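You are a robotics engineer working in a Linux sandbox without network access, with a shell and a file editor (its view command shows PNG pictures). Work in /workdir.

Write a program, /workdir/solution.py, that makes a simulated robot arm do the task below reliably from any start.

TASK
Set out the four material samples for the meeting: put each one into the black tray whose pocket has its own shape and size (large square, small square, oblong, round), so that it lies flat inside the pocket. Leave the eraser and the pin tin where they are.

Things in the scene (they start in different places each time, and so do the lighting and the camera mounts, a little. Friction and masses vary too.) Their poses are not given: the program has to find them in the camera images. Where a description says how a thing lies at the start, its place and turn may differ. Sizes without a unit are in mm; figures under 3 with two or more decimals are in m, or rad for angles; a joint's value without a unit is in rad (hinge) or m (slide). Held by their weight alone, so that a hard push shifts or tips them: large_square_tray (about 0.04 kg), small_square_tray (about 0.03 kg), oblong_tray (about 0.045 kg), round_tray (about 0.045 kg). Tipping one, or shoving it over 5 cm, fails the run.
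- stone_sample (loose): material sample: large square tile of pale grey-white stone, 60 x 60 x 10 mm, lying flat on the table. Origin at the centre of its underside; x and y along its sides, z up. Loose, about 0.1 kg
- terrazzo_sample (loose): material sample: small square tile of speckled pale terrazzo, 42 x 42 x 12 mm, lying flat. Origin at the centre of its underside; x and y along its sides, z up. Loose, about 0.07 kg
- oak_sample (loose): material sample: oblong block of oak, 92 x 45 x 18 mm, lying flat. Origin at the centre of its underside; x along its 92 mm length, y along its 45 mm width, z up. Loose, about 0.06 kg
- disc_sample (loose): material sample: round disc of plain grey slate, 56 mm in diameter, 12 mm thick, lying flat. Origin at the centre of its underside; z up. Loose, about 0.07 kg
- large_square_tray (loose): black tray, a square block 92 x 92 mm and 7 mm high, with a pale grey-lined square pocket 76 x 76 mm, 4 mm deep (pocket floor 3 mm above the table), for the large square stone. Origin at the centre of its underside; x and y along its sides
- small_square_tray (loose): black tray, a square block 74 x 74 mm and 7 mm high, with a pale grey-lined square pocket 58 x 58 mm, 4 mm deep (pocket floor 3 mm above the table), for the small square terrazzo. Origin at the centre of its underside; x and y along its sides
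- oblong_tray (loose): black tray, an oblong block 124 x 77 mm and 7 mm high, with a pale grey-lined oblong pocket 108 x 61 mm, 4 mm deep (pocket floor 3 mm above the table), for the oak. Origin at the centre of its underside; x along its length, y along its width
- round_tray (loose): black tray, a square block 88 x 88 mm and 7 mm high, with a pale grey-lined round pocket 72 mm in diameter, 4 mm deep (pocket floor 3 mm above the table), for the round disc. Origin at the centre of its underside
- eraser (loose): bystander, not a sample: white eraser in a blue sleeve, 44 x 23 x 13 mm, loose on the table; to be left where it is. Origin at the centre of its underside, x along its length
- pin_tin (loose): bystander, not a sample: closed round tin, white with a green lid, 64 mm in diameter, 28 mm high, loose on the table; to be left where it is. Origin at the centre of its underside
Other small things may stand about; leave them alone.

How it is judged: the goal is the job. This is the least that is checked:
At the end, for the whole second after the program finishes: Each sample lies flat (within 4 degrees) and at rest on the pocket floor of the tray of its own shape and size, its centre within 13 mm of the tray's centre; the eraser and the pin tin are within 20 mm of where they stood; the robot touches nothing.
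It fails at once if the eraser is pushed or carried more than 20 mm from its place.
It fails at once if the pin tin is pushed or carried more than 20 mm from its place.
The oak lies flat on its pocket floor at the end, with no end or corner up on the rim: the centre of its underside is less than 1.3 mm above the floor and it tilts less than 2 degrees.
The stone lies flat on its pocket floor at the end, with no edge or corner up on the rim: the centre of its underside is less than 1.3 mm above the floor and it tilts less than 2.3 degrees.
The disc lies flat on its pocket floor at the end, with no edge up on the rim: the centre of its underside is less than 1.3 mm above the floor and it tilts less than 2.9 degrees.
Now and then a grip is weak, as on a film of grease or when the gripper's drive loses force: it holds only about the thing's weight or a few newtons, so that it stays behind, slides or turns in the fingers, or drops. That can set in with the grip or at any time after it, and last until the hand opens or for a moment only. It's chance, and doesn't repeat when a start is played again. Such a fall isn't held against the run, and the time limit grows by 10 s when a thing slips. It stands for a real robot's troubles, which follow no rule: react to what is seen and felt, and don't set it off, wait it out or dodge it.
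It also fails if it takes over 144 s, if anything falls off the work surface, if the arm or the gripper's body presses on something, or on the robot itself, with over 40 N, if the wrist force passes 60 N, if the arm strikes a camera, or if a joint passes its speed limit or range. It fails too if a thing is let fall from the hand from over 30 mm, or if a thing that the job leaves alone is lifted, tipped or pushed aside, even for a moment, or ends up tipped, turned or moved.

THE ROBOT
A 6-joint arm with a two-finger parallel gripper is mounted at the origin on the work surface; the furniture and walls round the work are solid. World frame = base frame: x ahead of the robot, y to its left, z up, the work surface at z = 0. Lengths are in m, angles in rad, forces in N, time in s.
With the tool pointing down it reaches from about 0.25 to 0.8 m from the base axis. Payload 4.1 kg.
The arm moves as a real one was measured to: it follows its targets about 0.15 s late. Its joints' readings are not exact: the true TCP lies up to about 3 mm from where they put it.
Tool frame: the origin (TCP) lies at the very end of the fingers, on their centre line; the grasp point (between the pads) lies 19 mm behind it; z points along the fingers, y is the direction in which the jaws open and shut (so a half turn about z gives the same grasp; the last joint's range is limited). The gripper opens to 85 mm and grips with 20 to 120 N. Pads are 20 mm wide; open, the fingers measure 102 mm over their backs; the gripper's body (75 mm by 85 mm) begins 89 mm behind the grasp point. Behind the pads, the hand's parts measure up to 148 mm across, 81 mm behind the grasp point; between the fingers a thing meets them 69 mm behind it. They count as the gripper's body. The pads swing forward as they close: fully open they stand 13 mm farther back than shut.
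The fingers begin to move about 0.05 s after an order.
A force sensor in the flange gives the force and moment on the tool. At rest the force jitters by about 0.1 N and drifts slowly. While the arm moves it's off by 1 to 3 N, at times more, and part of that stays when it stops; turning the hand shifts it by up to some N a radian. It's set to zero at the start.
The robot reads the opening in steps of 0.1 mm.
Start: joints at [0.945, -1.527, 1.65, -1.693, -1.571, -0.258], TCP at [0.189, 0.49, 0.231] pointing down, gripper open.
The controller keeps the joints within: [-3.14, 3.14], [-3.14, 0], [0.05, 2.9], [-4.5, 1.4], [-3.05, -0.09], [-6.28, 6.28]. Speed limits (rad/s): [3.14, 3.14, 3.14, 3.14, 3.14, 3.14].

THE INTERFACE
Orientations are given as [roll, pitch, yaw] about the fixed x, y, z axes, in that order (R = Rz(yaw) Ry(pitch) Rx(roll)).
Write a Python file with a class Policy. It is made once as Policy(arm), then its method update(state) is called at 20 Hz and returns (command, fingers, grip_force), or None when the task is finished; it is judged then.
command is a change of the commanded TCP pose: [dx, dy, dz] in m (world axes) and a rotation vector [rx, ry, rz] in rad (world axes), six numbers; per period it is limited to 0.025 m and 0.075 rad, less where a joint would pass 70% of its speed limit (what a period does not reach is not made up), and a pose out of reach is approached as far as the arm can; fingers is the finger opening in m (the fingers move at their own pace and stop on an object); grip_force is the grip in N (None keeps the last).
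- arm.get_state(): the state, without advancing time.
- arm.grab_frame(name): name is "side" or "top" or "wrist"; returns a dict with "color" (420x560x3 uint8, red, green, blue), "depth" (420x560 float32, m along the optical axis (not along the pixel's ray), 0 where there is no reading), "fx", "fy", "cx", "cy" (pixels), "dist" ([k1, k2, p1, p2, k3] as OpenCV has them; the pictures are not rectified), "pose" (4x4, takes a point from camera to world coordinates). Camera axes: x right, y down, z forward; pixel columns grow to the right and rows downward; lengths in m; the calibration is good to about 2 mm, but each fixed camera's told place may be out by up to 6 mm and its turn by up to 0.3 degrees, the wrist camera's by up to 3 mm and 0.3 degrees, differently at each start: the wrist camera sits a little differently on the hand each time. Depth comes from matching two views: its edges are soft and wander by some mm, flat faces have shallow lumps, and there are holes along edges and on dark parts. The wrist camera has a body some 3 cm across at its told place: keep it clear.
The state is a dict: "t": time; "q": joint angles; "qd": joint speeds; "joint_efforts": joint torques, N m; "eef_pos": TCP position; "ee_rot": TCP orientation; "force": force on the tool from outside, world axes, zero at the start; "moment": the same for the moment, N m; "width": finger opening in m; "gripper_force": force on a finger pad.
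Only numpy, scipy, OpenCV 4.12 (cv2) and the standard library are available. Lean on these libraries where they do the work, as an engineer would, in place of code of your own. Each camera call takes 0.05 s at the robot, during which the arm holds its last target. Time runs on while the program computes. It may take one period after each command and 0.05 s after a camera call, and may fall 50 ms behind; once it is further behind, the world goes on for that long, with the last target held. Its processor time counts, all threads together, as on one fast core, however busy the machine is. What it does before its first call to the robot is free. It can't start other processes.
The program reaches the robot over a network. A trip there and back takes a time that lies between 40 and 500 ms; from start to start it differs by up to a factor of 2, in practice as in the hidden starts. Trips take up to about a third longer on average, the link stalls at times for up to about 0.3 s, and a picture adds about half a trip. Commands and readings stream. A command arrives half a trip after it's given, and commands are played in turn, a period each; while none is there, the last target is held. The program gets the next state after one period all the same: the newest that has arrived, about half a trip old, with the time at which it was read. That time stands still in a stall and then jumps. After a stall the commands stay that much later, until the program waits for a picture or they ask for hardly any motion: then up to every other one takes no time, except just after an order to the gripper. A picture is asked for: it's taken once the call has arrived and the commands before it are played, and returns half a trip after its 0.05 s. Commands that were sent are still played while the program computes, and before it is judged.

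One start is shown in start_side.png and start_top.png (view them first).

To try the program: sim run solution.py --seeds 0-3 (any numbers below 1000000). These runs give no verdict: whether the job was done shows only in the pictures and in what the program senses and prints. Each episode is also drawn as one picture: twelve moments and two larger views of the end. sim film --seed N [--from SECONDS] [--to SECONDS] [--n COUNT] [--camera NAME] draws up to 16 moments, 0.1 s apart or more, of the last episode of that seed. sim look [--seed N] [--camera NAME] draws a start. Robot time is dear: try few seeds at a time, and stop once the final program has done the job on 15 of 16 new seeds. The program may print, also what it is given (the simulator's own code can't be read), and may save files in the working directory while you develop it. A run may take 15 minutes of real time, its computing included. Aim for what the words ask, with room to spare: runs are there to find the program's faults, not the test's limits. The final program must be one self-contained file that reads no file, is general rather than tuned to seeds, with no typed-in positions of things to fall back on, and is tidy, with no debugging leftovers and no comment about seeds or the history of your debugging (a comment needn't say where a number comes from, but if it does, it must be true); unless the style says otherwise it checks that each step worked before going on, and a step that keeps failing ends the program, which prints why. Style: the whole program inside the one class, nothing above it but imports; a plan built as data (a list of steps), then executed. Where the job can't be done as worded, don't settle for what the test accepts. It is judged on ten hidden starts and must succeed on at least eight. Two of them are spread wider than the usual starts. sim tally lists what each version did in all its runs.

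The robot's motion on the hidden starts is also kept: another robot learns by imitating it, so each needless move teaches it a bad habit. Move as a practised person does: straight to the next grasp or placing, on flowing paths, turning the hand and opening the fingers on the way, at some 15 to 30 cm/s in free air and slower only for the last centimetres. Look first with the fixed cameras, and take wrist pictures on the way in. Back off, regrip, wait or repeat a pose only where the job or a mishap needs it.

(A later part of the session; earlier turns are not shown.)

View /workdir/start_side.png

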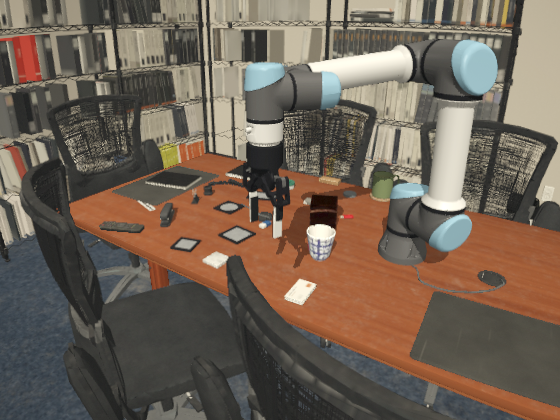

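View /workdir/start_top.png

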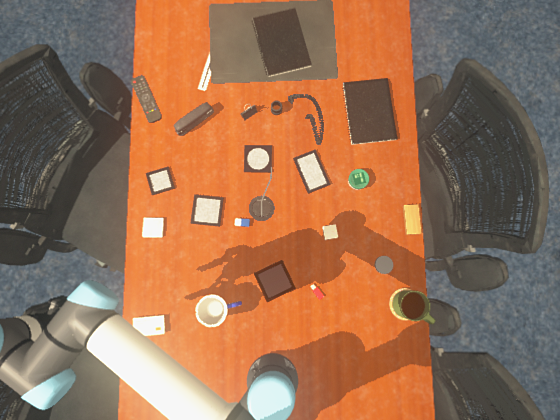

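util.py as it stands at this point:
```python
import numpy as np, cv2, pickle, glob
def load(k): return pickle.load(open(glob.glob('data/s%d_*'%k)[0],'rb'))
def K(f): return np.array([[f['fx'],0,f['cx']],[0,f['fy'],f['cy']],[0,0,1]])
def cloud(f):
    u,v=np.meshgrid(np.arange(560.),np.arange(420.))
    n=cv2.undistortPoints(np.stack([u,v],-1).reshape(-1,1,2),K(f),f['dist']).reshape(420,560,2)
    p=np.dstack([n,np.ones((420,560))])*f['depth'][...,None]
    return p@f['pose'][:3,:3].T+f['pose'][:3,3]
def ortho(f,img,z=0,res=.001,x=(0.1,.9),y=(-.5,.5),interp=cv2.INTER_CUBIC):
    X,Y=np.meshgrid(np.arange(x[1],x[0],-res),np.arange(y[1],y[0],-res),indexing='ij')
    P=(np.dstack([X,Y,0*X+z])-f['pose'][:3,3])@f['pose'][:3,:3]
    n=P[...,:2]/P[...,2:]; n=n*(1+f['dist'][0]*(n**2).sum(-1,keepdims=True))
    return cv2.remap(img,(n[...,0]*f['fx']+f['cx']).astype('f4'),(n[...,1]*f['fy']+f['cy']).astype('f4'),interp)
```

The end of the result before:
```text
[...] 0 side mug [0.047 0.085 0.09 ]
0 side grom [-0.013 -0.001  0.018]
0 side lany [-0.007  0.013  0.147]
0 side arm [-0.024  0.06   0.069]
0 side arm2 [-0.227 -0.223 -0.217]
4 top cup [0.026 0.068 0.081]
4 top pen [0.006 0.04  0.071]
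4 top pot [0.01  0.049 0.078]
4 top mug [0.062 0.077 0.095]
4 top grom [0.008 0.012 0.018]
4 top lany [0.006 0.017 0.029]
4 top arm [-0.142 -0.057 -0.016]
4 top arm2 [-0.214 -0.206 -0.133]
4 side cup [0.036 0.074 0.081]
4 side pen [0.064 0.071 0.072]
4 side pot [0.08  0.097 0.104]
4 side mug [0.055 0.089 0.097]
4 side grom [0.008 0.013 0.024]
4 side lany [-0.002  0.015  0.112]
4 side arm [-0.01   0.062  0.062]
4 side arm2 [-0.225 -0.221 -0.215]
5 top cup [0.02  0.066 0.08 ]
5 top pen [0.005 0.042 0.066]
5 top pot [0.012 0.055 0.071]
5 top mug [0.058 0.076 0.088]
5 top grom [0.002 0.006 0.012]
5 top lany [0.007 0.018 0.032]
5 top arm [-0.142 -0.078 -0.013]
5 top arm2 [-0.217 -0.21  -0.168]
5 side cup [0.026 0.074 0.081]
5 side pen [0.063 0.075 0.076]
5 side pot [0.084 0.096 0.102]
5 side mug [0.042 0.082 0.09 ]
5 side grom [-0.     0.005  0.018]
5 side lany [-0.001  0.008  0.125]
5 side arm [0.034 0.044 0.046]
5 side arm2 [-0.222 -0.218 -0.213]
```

```bash
cd /workdir; cat > a1.py <<'E'
from util import *
from scipy.spatial.transform import Rotation as R
np.set_printoptions(precision=4,suppress=True,linewidth=200)
for n,fn in enumerate(sorted(glob.glob('exp/e1*'))):
    log,fr=pickle.load(open(fn,'rb'))
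    print(fn)
    if n==0:
        for i,(st,p,w) in enumerate(log):
            if i<260 and (i>45 or i%5==0) or abs(st['force'][2])>4: print(i,round(st['t'],3),p,st['eef_pos'],w,round(st['width'],4),round(st['gripper_force'],1),st['force'].round(1))
    for tag,f,st,p in fr:
        P=cloud(f);c=f['color'].astype(float);m=(f['depth']>0)&(abs(P[...,2])<.006)&(c[...,0]>1.6*c[...,1])
        Q=P[m];co=np.linalg.lstsq(np.c_[Q[:,:2]-p[:2],np.ones(len(Q))],Q[:,2],rcond=None)[0]
        print(tag,round(st['t'],2),f['pose'][:3,3],st['eef_pos'],co,'body',np.median(f['depth'][390:415,220:300]))
    if n==0:
        cv2.imwrite('m.png',np.vstack([np.hstack([x[1]['color'][...,::-1] for x in fr[i:i+3]]) for i in (1,4)]))
E
python3 a1.py
```

View /workdir/m.png

```text
exp/e1_310940.pkl
0 0.0 [0.1888 0.489  0.2311] [0.1888 0.4899 0.2312] 0.085 0.0854 0.0 [0. 0. 0.]
5 0.817 [0.1908 0.4601 0.2299] [0.1888 0.4898 0.2312] 0.085 0.0852 0.0 [-0.1  0.4 -0.1]
10 1.058 [0.1951 0.397  0.2273] [0.1894 0.4808 0.2307] 0.085 0.085 0.0 [-0.4  0.6  0.3]
15 1.325 [0.2011 0.3087 0.2236] [0.1927 0.4369 0.2292] 0.085 0.085 0.0 [0.3 1.5 0.5]
20 1.567 [0.2083 0.2042 0.2193] [0.1982 0.366  0.2268] 0.085 0.085 0.0 [-0.2  1.5 -0.6]
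25 1.808 [0.2159 0.0925 0.2146] [0.2053 0.2741 0.2234] 0.085 0.085 0.0 [-0.5  2.   1. ]
30 2.058 [ 0.2234 -0.0174  0.2101] [0.2135 0.1663 0.2189] 0.085 0.085 0.0 [-1.1  0.9  0. ]
35 2.317 [ 0.2302 -0.1166  0.206 ] [0.2218 0.0527 0.2135] 0.085 0.085 0.0 [1.3 1.  0.6]
40 2.517 [ 0.2356 -0.1959  0.2027] [ 0.2272 -0.0293  0.2098] 0.085 0.085 0.0 [-0.1  0.8  1.5]
45 2.817 [ 0.2391 -0.2464  0.2006] [ 0.2335 -0.1422  0.2054] 0.085 0.085 0.0 [-0.6 -0.3  1.1]
46 2.858 [ 0.2395 -0.2522  0.2003] [ 0.2342 -0.1558  0.2048] 0.085 0.085 0.0 [ 0.7  0.5 -0.8]
47 2.917 [ 0.2398 -0.2565  0.2001] [ 0.2352 -0.1737  0.2041] 0.085 0.085 0.0 [-0.5 -0.5 -0.2]
48 2.967 [ 0.2399 -0.2591  0.2   ] [ 0.236  -0.1879  0.2034] 0.085 0.085 0.0 [-0.8  0.1  0.2]
49 3.017 [ 0.24 -0.26  0.2 ] [ 0.2367 -0.2009  0.2029] 0.085 0.085 0.0 [ 0.3 -0.1 -0.3]
50 3.067 [ 0.24   -0.26    0.1984] [ 0.2373 -0.2128  0.2023] 0.085 0.085 0.0 [-0.6 -0.2 -0.2]
51 3.117 [ 0.24  -0.26   0.194] [ 0.2379 -0.2234  0.2018] 0.085 0.085 0.0 [ 0.9 -0.4  0.2]
52 3.175 [ 0.24   -0.26    0.1871] [ 0.2385 -0.2341  0.2013] 0.085 0.085 0.0 [ 0.3 -0.4  0.1]
53 3.217 [ 0.24   -0.26    0.1781] [ 0.2389 -0.2405  0.2009] 0.085 0.085 0.0 [ 0.6  0.2 -0.3]
54 3.267 [ 0.24   -0.26    0.1675] [ 0.2393 -0.2469  0.2006] 0.085 0.085 0.0 [ 0.  -0.  -0.4]
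55 3.317 [ 0.24   -0.26    0.1557] [ 0.2395 -0.2517  0.2004] 0.085 0.085 0.0 [-0.2 -0.  -0.2]
56 3.35 [ 0.24   -0.26    0.1431] [ 0.2397 -0.254   0.2002] 0.085 0.085 0.0 [-0.5 -0.7  0. ]
57 3.392 [ 0.24 -0.26  0.13] [ 0.2398 -0.256   0.1998] 0.085 0.085 0.0 [ 0.1 -0.2  0.6]
58 3.467 [ 0.24   -0.26    0.1169] [ 0.2399 -0.258   0.1971] 0.085 0.085 0.0 [0.2 0.2 1.4]
59 3.517 [ 0.24   -0.26    0.1043] [ 0.24   -0.2586  0.1935] 0.085 0.085 0.0 [-0.7  0.4  1. ]
60 3.567 [ 0.24   -0.26    0.0925] [ 0.2401 -0.259   0.1885] 0.085 0.085 0.0 [-0.5 -0.   0.6]
61 3.625 [ 0.24   -0.26    0.0819] [ 0.2401 -0.2593  0.1802] 0.085 0.085 0.0 [ 0.4 -0.1  0.4]
62 3.675 [ 0.24   -0.26    0.0729] [ 0.2402 -0.2595  0.171 ] 0.085 0.085 0.0 [-0.4  0.1  0.4]
63 3.725 [ 0.24  -0.26   0.066] [ 0.2402 -0.2596  0.1604] 0.085 0.085 0.0 [0.9 0.7 0.2]
64 3.758 [ 0.24   -0.26    0.0616] [ 0.2402 -0.2597  0.1527] 0.085 0.085 0.0 [0.6 0.5 0.1]
65 3.808 [ 0.24 -0.26  0.06] [ 0.2403 -0.2597  0.1405] 0.085 0.085 0.0 [ 0.1 -0.1  0.5]
66 3.867 [ 0.24 -0.26  0.06] [ 0.2403 -0.2598  0.1259] 0.085 0.085 0.0 [-0.4  0.3 -0.5]
67 4.292 [ 0.24 -0.26  0.06] [ 0.2399 -0.259   0.0616] 0.085 0.085 0.0 [0.  0.4 0.3]
68 4.342 [ 0.24 -0.26  0.06] [ 0.24   -0.259   0.0608] 0.085 0.085 0.0 [-0.1  0.2  0.2]
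69 4.392 [ 0.24 -0.26  0.06] [ 0.24   -0.259   0.0605] 0.085 0.085 0.0 [-0.4  0.3  0.3]
70 4.45 [ 0.24 -0.26  0.06] [ 0.24   -0.259   0.0602] 0.085 0.085 0.0 [-0.4  0.1  0.2]
71 4.492 [ 0.24 -0.26  0.06] [ 0.24   -0.259   0.0602] 0.085 0.085 0.0 [-0.2  0.3  0.2]
72 4.533 [ 0.24 -0.26  0.06] [ 0.24   -0.259   0.0601] 0.085 0.085 0.0 [-0.2  0.2  0.1]
73 4.592 [ 0.24 -0.26  0.06] [ 0.24   -0.259   0.0601] 0.085 0.085 0.0 [-0.2  0.2 -0. ]
74 4.642 [ 0.24 -0.26  0.06] [ 0.24   -0.259   0.0601] 0.085 0.085 0.0 [-0.2  0.1  0.3]
75 4.692 [ 0.24 -0.26  0.06] [ 0.24   -0.259   0.0601] 0.085 0.085 0.0 [-0.3  0.1  0.2]
76 4.742 [ 0.24 -0.26  0.06] [ 0.24   -0.259   0.0601] 0.085 0.085 0.0 [ 0.1 -0.   0.2]
77 4.792 [ 0.24 -0.26  0.06] [ 0.24  -0.259  0.06 ] 0.085 0.085 0.0 [-0.3  0.2  0.3]
78 4.85 [ 0.24 -0.26  0.06] [ 0.24   -0.259   0.0601] 0.06 0.085 0.0 [-0.   0.2  0.1]
79 5.258 [ 0.24 -0.26  0.06] [ 0.24  -0.259  0.06 ] 0.06 0.085 0.0 [-0.3  0.2  0.4]
80 5.3 [ 0.24 -0.26  0.06] [ 0.24  -0.259  0.06 ] 0.06 0.085 0.0 [-0.1  0.   0.2]
81 5.367 [ 0.24 -0.26  0.06] [ 0.24  -0.259  0.06 ] 0.06 0.085 0.0 [-0.1  0.3  0.5]
82 5.417 [ 0.24 -0.26  0.06] [ 0.24   -0.259   0.0601] 0.06 0.085 0.0 [-0.   0.2  0.1]
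83 5.467 [ 0.24 -0.26  0.06] [ 0.24  -0.259  0.06 ] 0.06 0.085 0.0 [-0.4  0.3  0.3]
84 5.517 [ 0.24 -0.26  0.06] [ 0.24  -0.259  0.06 ] 0.06 0.079 0.0 [-0.1 -0.1  0.1]
85 5.567 [ 0.24 -0.26  0.06] [ 0.24  -0.259  0.06 ] 0.06 0.0717 0.0 [-0.1  0.3  0.3]
86 5.608 [ 0.24 -0.26  0.06] [ 0.24  -0.259  0.06 ] 0.06 0.0654 0.0 [-0.2  0.1  0.1]
87 5.675 [ 0.24 -0.26  0.06] [ 0.24  -0.259  0.06 ] 0.06 0.0601 0.0 [-0.1  0.3  0.3]
88 5.717 [ 0.24 -0.26  0.06] [ 0.24   -0.259   0.0601] 0.06 0.06 0.0 [-0.2  0.3  0.2]
89 5.767 [ 0.24 -0.26  0.06] [ 0.24   -0.259   0.0601] 0.06 0.06 0.0 [-0.5  0.3  0.1]
90 5.833 [ 0.24 -0.26  0.06] [ 0.24  -0.259  0.06 ] 0.06 0.06 0.0 [-0.3  0.1  0.3]
91 5.867 [ 0.24 -0.26  0.06] [ 0.24  -0.259  0.06 ] 0.06 0.06 0.0 [0.1 0.3 0.3]
92 5.917 [ 0.24 -0.26  0.06] [ 0.24   -0.259   0.0601] 0.06 0.06 0.0 [-0.2 -0.2  0.2]
93 5.975 [ 0.24 -0.26  0.06] [ 0.24  -0.259  0.06 ] 0.06 0.06 0.0 [-0.3  0.2  0.3]
94 6.025 [ 0.24 -0.26  0.06] [ 0.24  -0.259  0.06 ] 0.06 0.06 0.0 [-0.4  0.1 -0.1]
95 6.075 [ 0.24 -0.26  0.06] [ 0.24  -0.259  0.06 ] 0.06 0.06 0.0 [-0.4  0.1  0.4]
96 6.108 [ 0.24 -0.26  0.06] [ 0.24  -0.259  0.06 ] 0.06 0.06 0.0 [-0.4  0.2  0.3]
97 6.158 [ 0.24 -0.26  0.06] [ 0.24  -0.259  0.06 ] 0.06 0.06 0.0 [0.  0.1 0.2]
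98 6.208 [ 0.24 -0.26  0.06] [ 0.24  -0.259  0.06 ] 0.042 0.06 0.0 [-0.1  0.1  0.4]
99 6.558 [ 0.24 -0.26  0.06] [ 0.24   -0.259   0.0601] 0.042 0.06 0.0 [-0.1 -0.2  0.3]
100 6.608 [ 0.24 -0.26  0.06] [ 0.24  -0.259  0.06 ] 0.042 0.06 0.0 [-0.2  0.2  0.3]
101 6.708 [ 0.24 -0.26  0.06] [ 0.24   -0.259   0.0601] 0.042 0.06 0.0 [-0.4  0.3  0.3]
102 6.75 [ 0.24 -0.26  0.06] [ 0.24  -0.259  0.06 ] 0.042 0.06 0.0 [-0.2  0.3  0.3]
103 6.817 [ 0.24 -0.26  0.06] [ 0.24  -0.259  0.06 ] 0.042 0.06 0.0 [-0.3  0.2  0.2]
104 6.858 [ 0.24 -0.26  0.06] [ 0.24   -0.259   0.0601] 0.042 0.0575 0.0 [-0.2  0.4  0.2]
105 6.9 [ 0.24 -0.26  0.06] [ 0.24  -0.259  0.06 ] 0.042 0.0516 0.0 [-0.4  0.1  0.1]
106 6.958 [ 0.24 -0.26  0.06] [ 0.24  -0.259  0.06 ] 0.042 0.0432 0.0 [-0.3  0.4  0.2]
107 7.008 [ 0.24 -0.26  0.06] [ 0.24  -0.259  0.06 ] 0.042 0.0421 0.0 [-0.2 -0.1  0.2]
108 7.075 [ 0.24 -0.26  0.06] [ 0.24   -0.259   0.0601] 0.042 0.0421 0.0 [-0.3  0.2  0.4]
109 7.092 [ 0.24 -0.26  0.06] [ 0.24  -0.259  0.06 ] 0.042 0.0421 0.0 [-0.2  0.1  0.3]
110 7.142 [ 0.24 -0.26  0.06] [ 0.24  -0.259  0.06 ] 0.042 0.0421 0.0 [-0.1  0.   0.2]
111 7.217 [ 0.24 -0.26  0.06] [ 0.24  -0.259  0.06 ] 0.042 0.0421 0.0 [-0.2  0.5  0.4]
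112 7.25 [ 0.24 -0.26  0.06] [ 0.24   -0.259   0.0601] 0.042 0.0421 0.0 [-0.4  0.2  0.3]
113 7.3 [ 0.24 -0.26  0.06] [ 0.24   -0.259   0.0601] 0.042 0.0421 0.0 [-0.3  0.1  0. ]
114 7.35 [ 0.24 -0.26  0.06] [ 0.24   -0.259   0.0601] 0.042 0.0421 0.0 [-0.3 -0.1  0.2]
115 7.408 [ 0.24 -0.26  0.06] [ 0.24  -0.259  0.06 ] 0.042 0.0421 0.0 [-0.2  0.   0.3]
116 7.458 [ 0.24 -0.26  0.06] [ 0.24  -0.259  0.06 ] 0.042 0.0421 0.0 [-0.1 -0.   0.5]
117 7.517 [ 0.24 -0.26  0.06] [ 0.24  -0.259  0.06 ] 0.042 0.0421 0.0 [-0.4  0.1  0.3]
118 7.567 [ 0.24 -0.26  0.06] [ 0.24  -0.259  0.06 ] 0 0.0421 0.0 [-0.5  0.2  0.2]
119 7.975 [ 0.24 -0.26  0.06] [ 0.24   -0.259   0.0601] 0 0.0421 0.0 [-0.1  0.1  0.1]
120 8.033 [ 0.24 -0.26  0.06] [ 0.24  -0.259  0.06 ] 0 0.0421 0.0 [-0.2 -0.   0.3]
121 8.1 [ 0.24 -0.26  0.06] [ 0.24  -0.259  0.06 ] 0 0.0421 0.0 [-0.2  0.1  0.4]
122 8.15 [ 0.24 -0.26  0.06] [ 0.24  -0.259  0.06 ] 0 0.0421 0.0 [-0.3  0.2  0.4]
123 8.2 [ 0.24 -0.26  0.06] [ 0.24   -0.259   0.0601] 0 0.0406 0.0 [-0.1  0.2  0.1]
124 8.25 [ 0.24 -0.26  0.06] [ 0.24  -0.259  0.06 ] 0 0.0335 0.0 [-0.2 -0.   0.1]
125 8.3 [ 0.24 -0.26  0.06] [ 0.24  -0.259  0.06 ] 0 0.0261 0.0 [-0.2  0.1  0.3]
126 8.35 [ 0.24 -0.26  0.06] [ 0.24  -0.259  0.06 ] 0 0.0186 0.0 [-0.2  0.1  0.3]
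127 8.4 [ 0.24 -0.26  0.06] [ 0.24  -0.259  0.06 ] 0 0.0111 0.0 [-0.   0.2  0.3]
128 8.45 [ 0.24 -0.26  0.06] [ 0.24  -0.259  0.06 ] 0 0.0035 0.0 [-0.1  0.3  0.2]
129 8.5 [ 0.24 -0.26  0.06] [ 0.24  -0.259  0.06 ] 0 0.0001 0.0 [0.1 0.2 0.4]
130 8.542 [ 0.24 -0.26  0.06] [ 0.24   -0.259   0.0601] 0 0.0 0.0 [-0.3  0.2  0.2]
131 8.583 [ 0.24 -0.26  0.06] [ 0.24   -0.259   0.0601] 0 0.0 0.0 [-0.3  0.2  0.3]
132 8.642 [ 0.24 -0.26  0.06] [ 0.24  -0.259  0.06 ] 0 0.0 0.0 [-0.3  0.1  0.4]
133 8.708 [ 0.24 -0.26  0.06] [ 0.24  -0.259  0.06 ] 0 0.0 0.0 [-0.2 -0.   0.3]
134 8.758 [ 0.24 -0.26  0.06] [ 0.24   -0.259   0.0601] 0 0.0 0.0 [-0.2  0.2  0.5]
135 8.8 [ 0.24 -0.26  0.06] [ 0.24  -0.259  0.06 ] 0 0.0 0.0 [-0.4  0.2  0.1]
136 8.85 [ 0.24 -0.26  0.06] [ 0.24  -0.259  0.06 ] 0 0.0 0.0 [-0.1  0.3  0.2]
137 8.9 [ 0.24 -0.26  0.06] [ 0.24  -0.259  0.06 ] 0 0.0 0.0 [-0.1  0.3  0.6]
138 8.917 [ 0.24 -0.26  0.06] [ 0.24  -0.259  0.06 ] 0.06 0.0 0.0 [-0.4  0.3  0.2]
139 9.325 [ 0.24 -0.26  0.06] [ 0.24  -0.259  0.06 ] 0.06 0.0 0.0 [-0.4  0.2  0.4]
140 9.383 [ 0.24 -0.26  0.06] [ 0.24  -0.259  0.06 ] 0.06 0.0 0.0 [-0.5  0.1  0.3]
141 9.433 [ 0.24 -0.26  0.06] [ 0.24  -0.259  0.06 ] 0.06 0.0 0.0 [-0.1  0.3  0.3]
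142 9.475 [ 0.24 -0.26  0.06] [ 0.24  -0.259  0.06 ] 0.06 0.0 0.0 [-0.2  0.1  0.6]
143 9.525 [ 0.24 -0.26  0.06] [ 0.24  -0.259  0.06 ] 0.06 0.0 0.0 [-0.3 -0.   0.3]
144 9.567 [ 0.24 -0.26  0.06] [ 0.24  -0.259  0.06 ] 0.06 0.0 0.0 [-0.1 -0.1  0.4]
145 9.608 [ 0.24 -0.26  0.06] [ 0.24  -0.259  0.06 ] 0.06 0.0047 0.0 [-0.3  0.2  0.4]
146 9.642 [ 0.24 -0.26  0.06] [ 0.24  -0.259  0.06 ] 0.06 0.0097 0.0 [-0.1  0.1  0.3]
147 9.708 [ 0.24 -0.26  0.06] [ 0.24  -0.259  0.06 ] 0.06 0.0197 0.0 [-0.2  0.2  0.3]
148 9.758 [ 0.24 -0.26  0.06] [ 0.24   -0.259   0.0601] 0.06 0.0271 0.0 [-0.4  0.1  0.4]
149 9.817 [ 0.24 -0.26  0.06] [ 0.24   -0.259   0.0601] 0.06 0.0359 0.0 [-0.2  0.3  0.3]
150 9.842 [ 0.24 -0.26  0.06] [ 0.24  -0.259  0.06 ] 0.06 0.0397 0.0 [-0.3  0.3  0.5]
151 9.892 [ 0.24 -0.26  0.06] [ 0.24  -0.259  0.06 ] 0.06 0.0472 0.0 [0.1 0.1 0.5]
152 9.95 [ 0.24 -0.26  0.06] [ 0.24  -0.259  0.06 ] 0.06 0.0559 0.0 [-0.4  0.2  0.5]
153 10.033 [ 0.24 -0.26  0.06] [ 0.24   -0.259   0.0601] 0.06 0.06 0.0 [-0.2  0.2  0.4]
154 10.083 [ 0.24 -0.26  0.06] [ 0.24  -0.259  0.06 ] 0.06 0.06 0.0 [-0.1  0.1  0.6]
155 10.133 [ 0.24 -0.26  0.06] [ 0.24  -0.259  0.06 ] 0.06 0.06 0.0 [-0.5  0.2  0.4]
156 10.183 [ 0.24 -0.26  0.06] [ 0.24  -0.259  0.06 ] 0.06 0.06 0.0 [-0.2  0.3  0.4]
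157 10.233 [ 0.24 -0.26  0.06] [ 0.24  -0.259  0.06 ] 0.06 0.06 0.0 [-0.3  0.1  0.5]
158 10.283 [ 0.24   -0.26    0.0593] [ 0.24  -0.259  0.06 ] 0.06 0.06 0.0 [-0.1  0.2  0.2]
159 10.725 [ 0.24   -0.26    0.0575] [ 0.24  -0.259  0.06 ] 0.06 0.06 0.0 [-0.2  0.   0.1]
160 10.75 [ 0.24   -0.26    0.0546] [ 0.24  -0.259  0.06 ] 0.06 0.06 0.0 [-0.1  0.3  0.5]
161 10.8 [ 0.24   -0.26    0.0508] [ 0.24   -0.259   0.0601] 0.06 0.06 0.0 [-0.4  0.1  0.4]
162 10.867 [ 0.24   -0.26    0.0463] [ 0.24  -0.259  0.06 ] 0.06 0.06 0.0 [-0.4  0.2  0.2]
163 10.9 [ 0.24   -0.26    0.0413] [ 0.24  -0.259  0.06 ] 0.06 0.06 0.0 [-0.2  0.1  0.5]
164 10.942 [ 0.24  -0.26   0.036] [ 0.24  -0.259  0.06 ] 0.06 0.06 0.0 [-0.2  0.2  0.7]
165 11.017 [ 0.24   -0.26    0.0305] [ 0.24   -0.2591  0.0593] 0.06 0.06 0.0 [-0.1  0.2  0.9]
166 11.075 [ 0.24  -0.26   0.025] [ 0.24   -0.2591  0.0578] 0.06 0.06 0.0 [-0.2  0.2  1.3]
167 11.125 [ 0.24   -0.26    0.0197] [ 0.24   -0.2591  0.0555] 0.06 0.06 0.0 [0.3 0.2 0.6]
168 11.158 [ 0.24   -0.26    0.0147] [ 0.2401 -0.2592  0.0536] 0.06 0.06 0.0 [0.2 0.  0.5]
169 11.217 [ 0.24   -0.26    0.0102] [ 0.2401 -0.2592  0.0493] 0.06 0.06 0.0 [0.1 0.4 1.2]
170 11.267 [ 0.24   -0.26    0.0064] [ 0.2401 -0.2592  0.0449] 0.06 0.06 0.0 [0.3 0.2 0.6]
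171 11.308 [ 0.24   -0.26    0.0035] [ 0.2401 -0.2592  0.0409] 0.06 0.06 0.0 [-0.1  0.9  0.9]
172 11.367 [ 0.24   -0.26    0.0017] [ 0.2401 -0.2592  0.035 ] 0.06 0.06 0.0 [0.6 0.4 1.1]
173 11.417 [ 0.24  -0.26   0.001] [ 0.24   -0.2592  0.0297] 0.06 0.06 0.0 [ 0.5  0.3 -0.2]
174 11.475 [ 0.24  -0.26   0.001] [ 0.24   -0.2592  0.0236] 0.06 0.06 0.0 [ 0.4 -0.3 -0.2]
175 11.517 [ 0.24  -0.26   0.001] [ 0.24   -0.2592  0.0194] 0.06 0.06 0.0 [ 0.3 -0.4  0.2]
176 11.567 [ 0.24  -0.26   0.001] [ 0.24   -0.2591  0.0147] 0.06 0.06 0.0 [ 0.  -0.1 -0.3]
177 11.592 [ 0.24  -0.26   0.001] [ 0.24   -0.2591  0.0125] 0.06 0.06 0.0 [-0.6  0.2  0.2]
178 11.642 [ 0.24  -0.26   0.001] [ 0.24   -0.259   0.0087] 0.06 0.06 0.0 [ 0.1 -0.3  0.1]
179 11.667 [ 0.24  -0.26   0.001] [ 0.24   -0.259   0.0071] 0.06 0.06 0.0 [-0.3 -0.6 -0.4]
180 11.708 [ 0.24  -0.26   0.001] [ 0.2399 -0.259   0.0049] 0.06 0.06 0.0 [ 0.1 -0.3 -0.3]
181 11.783 [ 0.24  -0.26   0.001] [ 0.24   -0.259   0.0026] 0.06 0.06 0.0 [ 0.2  0.1 -0.3]
182 11.817 [ 0.24  -0.26   0.001] [ 0.2399 -0.2589  0.002 ] 0.06 0.06 0.0 [0.  0.  0.1]
183 11.858 [ 0.24  -0.26   0.001] [ 0.2399 -0.259   0.0016] 0.06 0.06 0.0 [-0.1 -0.1  0.5]
184 11.95 [ 0.24  -0.26   0.001] [ 0.24   -0.259   0.0012] 0.06 0.06 0.0 [-0.  -0.2  0.5]
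185 12.008 [ 0.24  -0.26   0.001] [ 0.24   -0.259   0.0011] 0.06 0.06 0.0 [ 0.2 -0.3  0.5]
186 12.058 [ 0.24  -0.26   0.001] [ 0.24   -0.259   0.0011] 0.06 0.06 0.0 [ 0.1 -0.   0.7]
187 12.108 [ 0.24  -0.26   0.001] [ 0.24   -0.259   0.0011] 0.06 0.06 0.0 [-0.  -0.4  0.4]
188 12.167 [ 0.24   -0.26    0.0009] [ 0.24   -0.259   0.0011] 0.06 0.06 0.0 [ 0.  -0.2  0.4]
189 12.225 [ 0.24   -0.26    0.0007] [ 0.24  -0.259  0.001] 0.06 0.06 0.0 [ 0.2 -0.3  0.6]
190 12.275 [ 0.24   -0.26    0.0006] [ 0.24  -0.259  0.001] 0.06 0.06 0.0 [ 0.2 -0.3  0.4]
191 12.317 [ 0.24   -0.26    0.0004] [ 0.24  -0.259  0.001] 0.06 0.06 0.0 [ 0.1 -0.1  0.5]
192 12.375 [ 0.24   -0.26    0.0003] [ 0.24  -0.259  0.001] 0.06 0.06 0.0 [ 0.2 -0.2  0.3]
193 12.425 [ 0.24   -0.26    0.0001] [ 0.24  -0.259  0.001] 0.06 0.06 0.0 [ 0.1 -0.2  0.5]
194 12.45 [ 0.24 -0.26 -0.  ] [ 0.24  -0.259  0.001] 0.06 0.06 0.0 [ 0.2 -0.3  0.7]
195 12.5 [ 0.24   -0.26   -0.0002] [ 0.24  -0.259  0.001] 0.06 0.06 0.0 [0.2 0.1 0.5]
196 12.533 [ 0.24   -0.26   -0.0003] [ 0.24   -0.259   0.0009] 0.06 0.06 0.0 [ 0.  -0.1  0.5]
197 12.608 [ 0.24   -0.26   -0.0005] [ 0.24   -0.259   0.0007] 0.06 0.06 0.0 [0.1 0.2 0.7]
198 12.658 [ 0.24   -0.26   -0.0006] [ 0.24   -0.259   0.0006] 0.06 0.06 0.0 [-0.2  0.   0.7]
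199 12.708 [ 0.24   -0.26   -0.0008] [ 0.24   -0.259   0.0004] 0.06 0.06 0.0 [ 0.2 -0.   1.1]
200 12.733 [ 0.24   -0.26   -0.0009] [ 0.24   -0.259   0.0004] 0.06 0.06 0.0 [-0.1  0.   0.9]
201 12.775 [ 0.24   -0.26   -0.0011] [ 0.24   -0.259   0.0002] 0.06 0.06 0.0 [-0.1  0.2  0.7]
202 12.858 [ 0.24   -0.26   -0.0012] [ 0.24  -0.259 -0.   ] 0.06 0.06 0.0 [-0.2  0.2  0.7]
203 12.917 [ 0.24   -0.26   -0.0014] [ 0.24   -0.259  -0.0002] 0.06 0.06 0.0 [-0.1  0.2  0.9]
204 12.958 [ 0.24   -0.26   -0.0015] [ 0.24   -0.259  -0.0003] 0.06 0.06 0.0 [0.2 0.2 0.7]
205 13.008 [ 0.24   -0.26   -0.0017] [ 0.24   -0.259  -0.0004] 0.06 0.06 0.0 [-0.1 -0.2  0.7]
206 13.042 [ 0.24   -0.26   -0.0018] [ 0.24   -0.259  -0.0005] 0.06 0.06 0.0 [0.  0.1 0.7]
207 13.092 [ 0.24  -0.26  -0.002] [ 0.24   -0.259  -0.0007] 0.06 0.06 0.0 [0.3 0.4 0.4]
208 13.175 [ 0.24   -0.26   -0.0021] [ 0.24   -0.259  -0.0009] 0.06 0.06 0.0 [0.  0.1 0.5]
209 13.217 [ 0.24   -0.26   -0.0023] [ 0.24  -0.259 -0.001] 0.06 0.06 0.0 [ 0.3 -0.2  0.9]
210 13.267 [ 0.24   -0.26   -0.0024] [ 0.24   -0.259  -0.0011] 0.06 0.06 0.0 [0.2 0.4 0.5]
211 13.292 [ 0.24   -0.26   -0.0026] [ 0.24   -0.259  -0.0012] 0.06 0.06 0.0 [0.  0.3 0.7]
212 13.342 [ 0.24   -0.26   -0.0027] [ 0.24   -0.259  -0.0013] 0.06 0.06 0.0 [0.2 0.4 0.8]
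213 13.408 [ 0.24   -0.26   -0.0029] [ 0.24   -0.259  -0.0015] 0.06 0.06 0.0 [ 0.  -0.1  0.5]
214 13.442 [ 0.24  -0.26  -0.003] [ 0.24   -0.259  -0.0016] 0.06 0.06 0.0 [-0.  -0.   0.6]
215 13.492 [ 0.24   -0.26   -0.0032] [ 0.24   -0.259  -0.0018] 0.06 0.06 0.0 [0.2 0.3 0.7]
216 13.558 [ 0.24   -0.26   -0.0033] [ 0.24  -0.259 -0.002] 0.06 0.06 0.0 [0.2 0.3 0.8]
217 13.608 [ 0.24   -0.26   -0.0035] [ 0.24   -0.259  -0.0021] 0.06 0.06 0.0 [0.4 0.1 0.6]
218 13.675 [ 0.24   -0.26   -0.0036] [ 0.24   -0.259  -0.0023] 0.06 0.06 0.0 [0.1 0.1 0.7]
219 13.725 [ 0.24   -0.26   -0.0038] [ 0.24   -0.259  -0.0025] 0.06 0.06 0.0 [0.1 0.4 0.4]
220 13.758 [ 0.24   -0.26   -0.0039] [ 0.24   -0.259  -0.0026] 0.06 0.06 0.0 [0.1 0.3 0.7]
221 13.825 [ 0.24   -0.26   -0.0041] [ 0.24   -0.259  -0.0028] 0.06 0.06 0.0 [0.3 0.4 0.1]
222 13.875 [ 0.24   -0.26   -0.0042] [ 0.24   -0.259  -0.0029] 0.06 0.06 0.0 [0.4 0.2 0.5]
223 13.925 [ 0.24   -0.26   -0.0044] [ 0.24   -0.259  -0.0031] 0.06 0.06 0.0 [0.1 0.5 0.1]
224 13.95 [ 0.24   -0.26   -0.0045] [ 0.24   -0.259  -0.0031] 0.06 0.06 0.0 [0.  0.3 0.4]
225 13.958 [ 0.24   -0.26   -0.0047] [ 0.24   -0.259  -0.0032] 0.06 0.06 0.0 [-0.1  0.4  0.3]
226 14.008 [ 0.24   -0.26   -0.0048] [ 0.24   -0.259  -0.0033] 0.06 0.06 0.0 [0.3 0.3 0.3]
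227 14.108 [ 0.24  -0.26  -0.005] [ 0.24   -0.259  -0.0036] 0.06 0.06 0.0 [0.1 0.2 0.6]
228 14.158 [ 0.24   -0.26   -0.0051] [ 0.24   -0.259  -0.0038] 0.06 0.06 0.0 [0.2 0.5 0.6]
229 14.225 [ 0.24   -0.26   -0.0053] [ 0.24  -0.259 -0.004] 0.06 0.06 0.0 [0.2 0.4 0.5]
230 14.258 [ 0.24   -0.26   -0.0054] [ 0.24   -0.259  -0.0041] 0.06 0.06 0.0 [0.1 0.  0.6]
231 14.292 [ 0.24   -0.26   -0.0056] [ 0.24   -0.259  -0.0042] 0.06 0.06 0.0 [0.3 0.7 0.7]
232 14.358 [ 0.24   -0.26   -0.0057] [ 0.24   -0.259  -0.0044] 0.06 0.06 0.0 [-0.2  0.3  0.6]
233 14.408 [ 0.24   -0.26   -0.0059] [ 0.24   -0.259  -0.0045] 0.06 0.06 2.2 [-0.4  1.7  4.7]
234 14.458 [ 0.24   -0.26   -0.0048] [ 0.24   -0.2591 -0.0046] 0.06 0.06 6.1 [-1.1  4.8 12.3]
235 14.492 [ 0.24   -0.26   -0.0019] [ 0.24   -0.2591 -0.0046] 0.06 0.06 8.3 [-1.3  6.4 17.2]
236 14.542 [ 0.24   -0.26    0.0023] [ 0.24   -0.2591 -0.0046] 0.06 0.06 11.5 [-2.   9.  23.5]
237 14.608 [ 0.24   -0.26    0.0071] [ 0.24   -0.2592 -0.0047] 0.06 0.06 16.0 [-3.3 12.6 32.5]
238 14.667 [ 0.24   -0.26    0.0118] [ 0.2401 -0.2592 -0.0047] 0.06 0.06 20.1 [-4.  16.  40.6]
239 14.717 [ 0.24  -0.26   0.016] [ 0.2401 -0.2593 -0.0048] 0.06 0.06 23.7 [-5.2 18.8 47.7]
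240 14.733 [ 0.24   -0.26    0.0189] [ 0.2401 -0.2593 -0.0048] 0.06 0.06 24.8 [-5.6 20.1 50. ]
241 14.783 [ 0.24 -0.26  0.02] [ 0.2401 -0.2593 -0.0048] 0.06 0.06 23.8 [-5.4 19.3 48.1]
242 14.867 [ 0.24   -0.26    0.0198] [ 0.24   -0.259  -0.0041] 0 0.06 0.0 [-0.3  0.4 -0.5]
243 14.925 [ 0.24   -0.26    0.0194] [ 0.2399 -0.2589 -0.0018] 0 0.06 0.0 [-0.2 -0.1 -0.5]
244 14.967 [ 0.24   -0.26    0.0187] [ 0.2399 -0.2589  0.0008] 0 0.06 0.0 [-0.  -0.3 -0.4]
245 15.017 [ 0.24   -0.26    0.0178] [ 0.24   -0.259   0.0046] 0 0.06 0.0 [ 0.  -0.8 -0.4]
246 15.067 [ 0.24   -0.26    0.0168] [ 0.24   -0.2591  0.0087] 0 0.06 0.0 [0.2 0.1 0.2]
247 15.108 [ 0.24   -0.26    0.0156] [ 0.24   -0.2591  0.012 ] 0 0.06 0.0 [-0.  -0.7  0.2]
248 15.158 [ 0.24   -0.26    0.0143] [ 0.2401 -0.2592  0.0152] 0 0.06 0.0 [-0.   0.2  0. ]
249 15.175 [ 0.24  -0.26   0.013] [ 0.2401 -0.2592  0.0161] 0 0.0586 0.0 [ 0.2  0.  -0.2]
250 15.208 [ 0.24   -0.26    0.0117] [ 0.2401 -0.2593  0.0174] 0 0.0541 0.0 [-0.1 -0.2 -0.5]
251 15.292 [ 0.24   -0.26    0.0104] [ 0.2401 -0.2592  0.0189] 0 0.0417 0.0 [ 0.1  0.2 -0.6]
252 15.367 [ 0.24   -0.26    0.0092] [ 0.24   -0.2591  0.0187] 0 0.0304 0.0 [ 0.3 -0.1 -0.2]
253 15.417 [ 0.24   -0.26    0.0082] [ 0.24   -0.2591  0.0181] 0 0.0228 0.0 [0.4 0.  0. ]
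254 15.467 [ 0.24   -0.26    0.0073] [ 0.24   -0.2591  0.0172] 0 0.0153 0.0 [ 0.2 -0.2 -0. ]
255 15.517 [ 0.24   -0.26    0.0066] [ 0.24   -0.2591  0.0162] 0 0.0079 0.0 [0.2 0.2 0.1]
256 15.533 [ 0.24   -0.26    0.0062] [ 0.24   -0.2591  0.0159] 0 0.0054 0.0 [ 0.   0.3 -0. ]
257 15.617 [ 0.24  -0.26   0.006] [ 0.24   -0.2591  0.0139] 0 0.0 0.0 [-0.1 -0.   0.1]
258 15.642 [ 0.24  -0.26   0.006] [ 0.24   -0.2591  0.0133] 0 0.0 0.0 [-0.3 -0.1 -0. ]
259 15.692 [ 0.24  -0.26   0.006] [ 0.24  -0.259  0.012] 0 0.0 0.0 [ 0.2  0.2 -0. ]
317 18.6 [ 0.24   -0.26    0.0001] [ 0.24   -0.2591  0.0005] 0 0.0 3.6 [-1.   2.8  7.6]
318 18.667 [ 0.24   -0.26    0.0025] [ 0.24   -0.2591  0.0005] 0 -0.0 8.4 [-2.4  6.8 17.2]
319 18.725 [ 0.24   -0.26    0.0058] [ 0.2401 -0.2591  0.0004] 0 -0.0 12.4 [-3.8 10.2 25.2]
320 18.767 [ 0.24   -0.26    0.0096] [ 0.2401 -0.2592  0.0004] 0 0.0 15.3 [-4.6 13.1 31.3]
321 18.817 [ 0.24   -0.26    0.0134] [ 0.2401 -0.2592  0.0004] 0 0.0 18.8 [-6.1 15.6 38. ]
322 18.842 [ 0.24   -0.26    0.0168] [ 0.2401 -0.2592  0.0004] 0 0.0 20.5 [-6.7 17.3 41.5]
323 18.892 [ 0.24   -0.26    0.0191] [ 0.2401 -0.2592  0.0003] 0 0.0 24.0 [-7.9 20.  48.4]
324 18.958 [ 0.24 -0.26  0.02] [ 0.2401 -0.2592  0.0004] 0 0.0 18.2 [-6.1 15.8 36.7]
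start 0.53 [0.2305 0.5543 0.4197] [0.1888 0.4899 0.2312] [ 0.0017 -0.0028  0.0009] body 0.077257864
moving 4.25 [ 0.2818 -0.1949  0.2629] [ 0.2399 -0.2589  0.0626] [-0.0053 -0.0026  0.0008] body 0.07429306
still 5.22 [ 0.2817 -0.1946  0.2486] [ 0.24   -0.259   0.0601] [-0.0051 -0.0028  0.0009] body 0.07334662
w0.06 6.56 [ 0.2817 -0.1946  0.2486] [ 0.24   -0.259   0.0601] [-0.0052 -0.0028  0.0009] body 0.07338926
w0.042 7.92 [ 0.2817 -0.1946  0.2486] [ 0.24   -0.259   0.0601] [-0.0051 -0.0028  0.0009] body 0.07255742
w0 9.29 [ 0.2817 -0.1946  0.2486] [ 0.24  -0.259  0.06 ] [-0.0051 -0.0026  0.0009] body 0.071789205
w0.06 10.66 [ 0.2817 -0.1946  0.2486] [ 0.24  -0.259  0.06 ] [-0.0051 -0.0028  0.0009] body 0.07303485
exp/e1_311164.pkl
start 0.66 [0.2305 0.5543 0.4197] [0.1888 0.4899 0.2312] [-0.001  -0.0018  0.0019] body 0.08141287
moving 4.36 [ 0.2818 -0.1949  0.2626] [ 0.2399 -0.2589  0.0632] [-0.0079 -0.0011  0.0017] body 0.07998879
still 5.38 [ 0.2817 -0.1946  0.2486] [ 0.24  -0.259  0.06 ] [-0.0078 -0.0014  0.0018] body 0.080521315
w0.06 6.79 [ 0.2817 -0.1946  0.2486] [ 0.24   -0.259   0.0601] [-0.0078 -0.0013  0.0018] body 0.077579096
w0.042 8.17 [ 0.2817 -0.1946  0.2486] [ 0.24  -0.259  0.06 ] [-0.0078 -0.0013  0.0017] body 0.07698193
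w0 9.63 [ 0.2817 -0.1946  0.2486] [ 0.24  -0.259  0.06 ] [-0.0078 -0.0013  0.0017] body 0.07316784
w0.06 11.05 [ 0.2817 -0.1946  0.2486] [ 0.24  -0.259  0.06 ] [-0.0078 -0.0013  0.0018] body 0.07799327
exp/e1_312462.pkl
start 0.47 [0.2305 0.5543 0.4197] [0.1888 0.4899 0.2312] [ 0.0005 -0.0032  0.0025] body 0.0774321
moving 4.09 [ 0.2818 -0.1949  0.2629] [ 0.2399 -0.2589  0.0636] [-0.0064 -0.0023  0.0023] body 0.077045
still 4.99 [ 0.2817 -0.1946  0.2486] [ 0.24  -0.259  0.06 ] [-0.0063 -0.0025  0.0023] body 0.076991364
w0.06 6.34 [ 0.2817 -0.1946  0.2486] [ 0.24  -0.259  0.06 ] [-0.0063 -0.0024  0.0023] body 0.07487821
w0.042 7.68 [ 0.2817 -0.1946  0.2486] [ 0.24  -0.259  0.06 ] [-0.0062 -0.0024  0.0023] body 0.07279428
w0 8.97 [ 0.2817 -0.1946  0.2486] [ 0.24  -0.259  0.06 ] [-0.0062 -0.0023  0.0023] body 0.07177433
w0.06 10.27 [ 0.2817 -0.1946  0.2486] [ 0.24  -0.259  0.06 ] [-0.0062 -0.0024  0.0023] body 0.07515905
```

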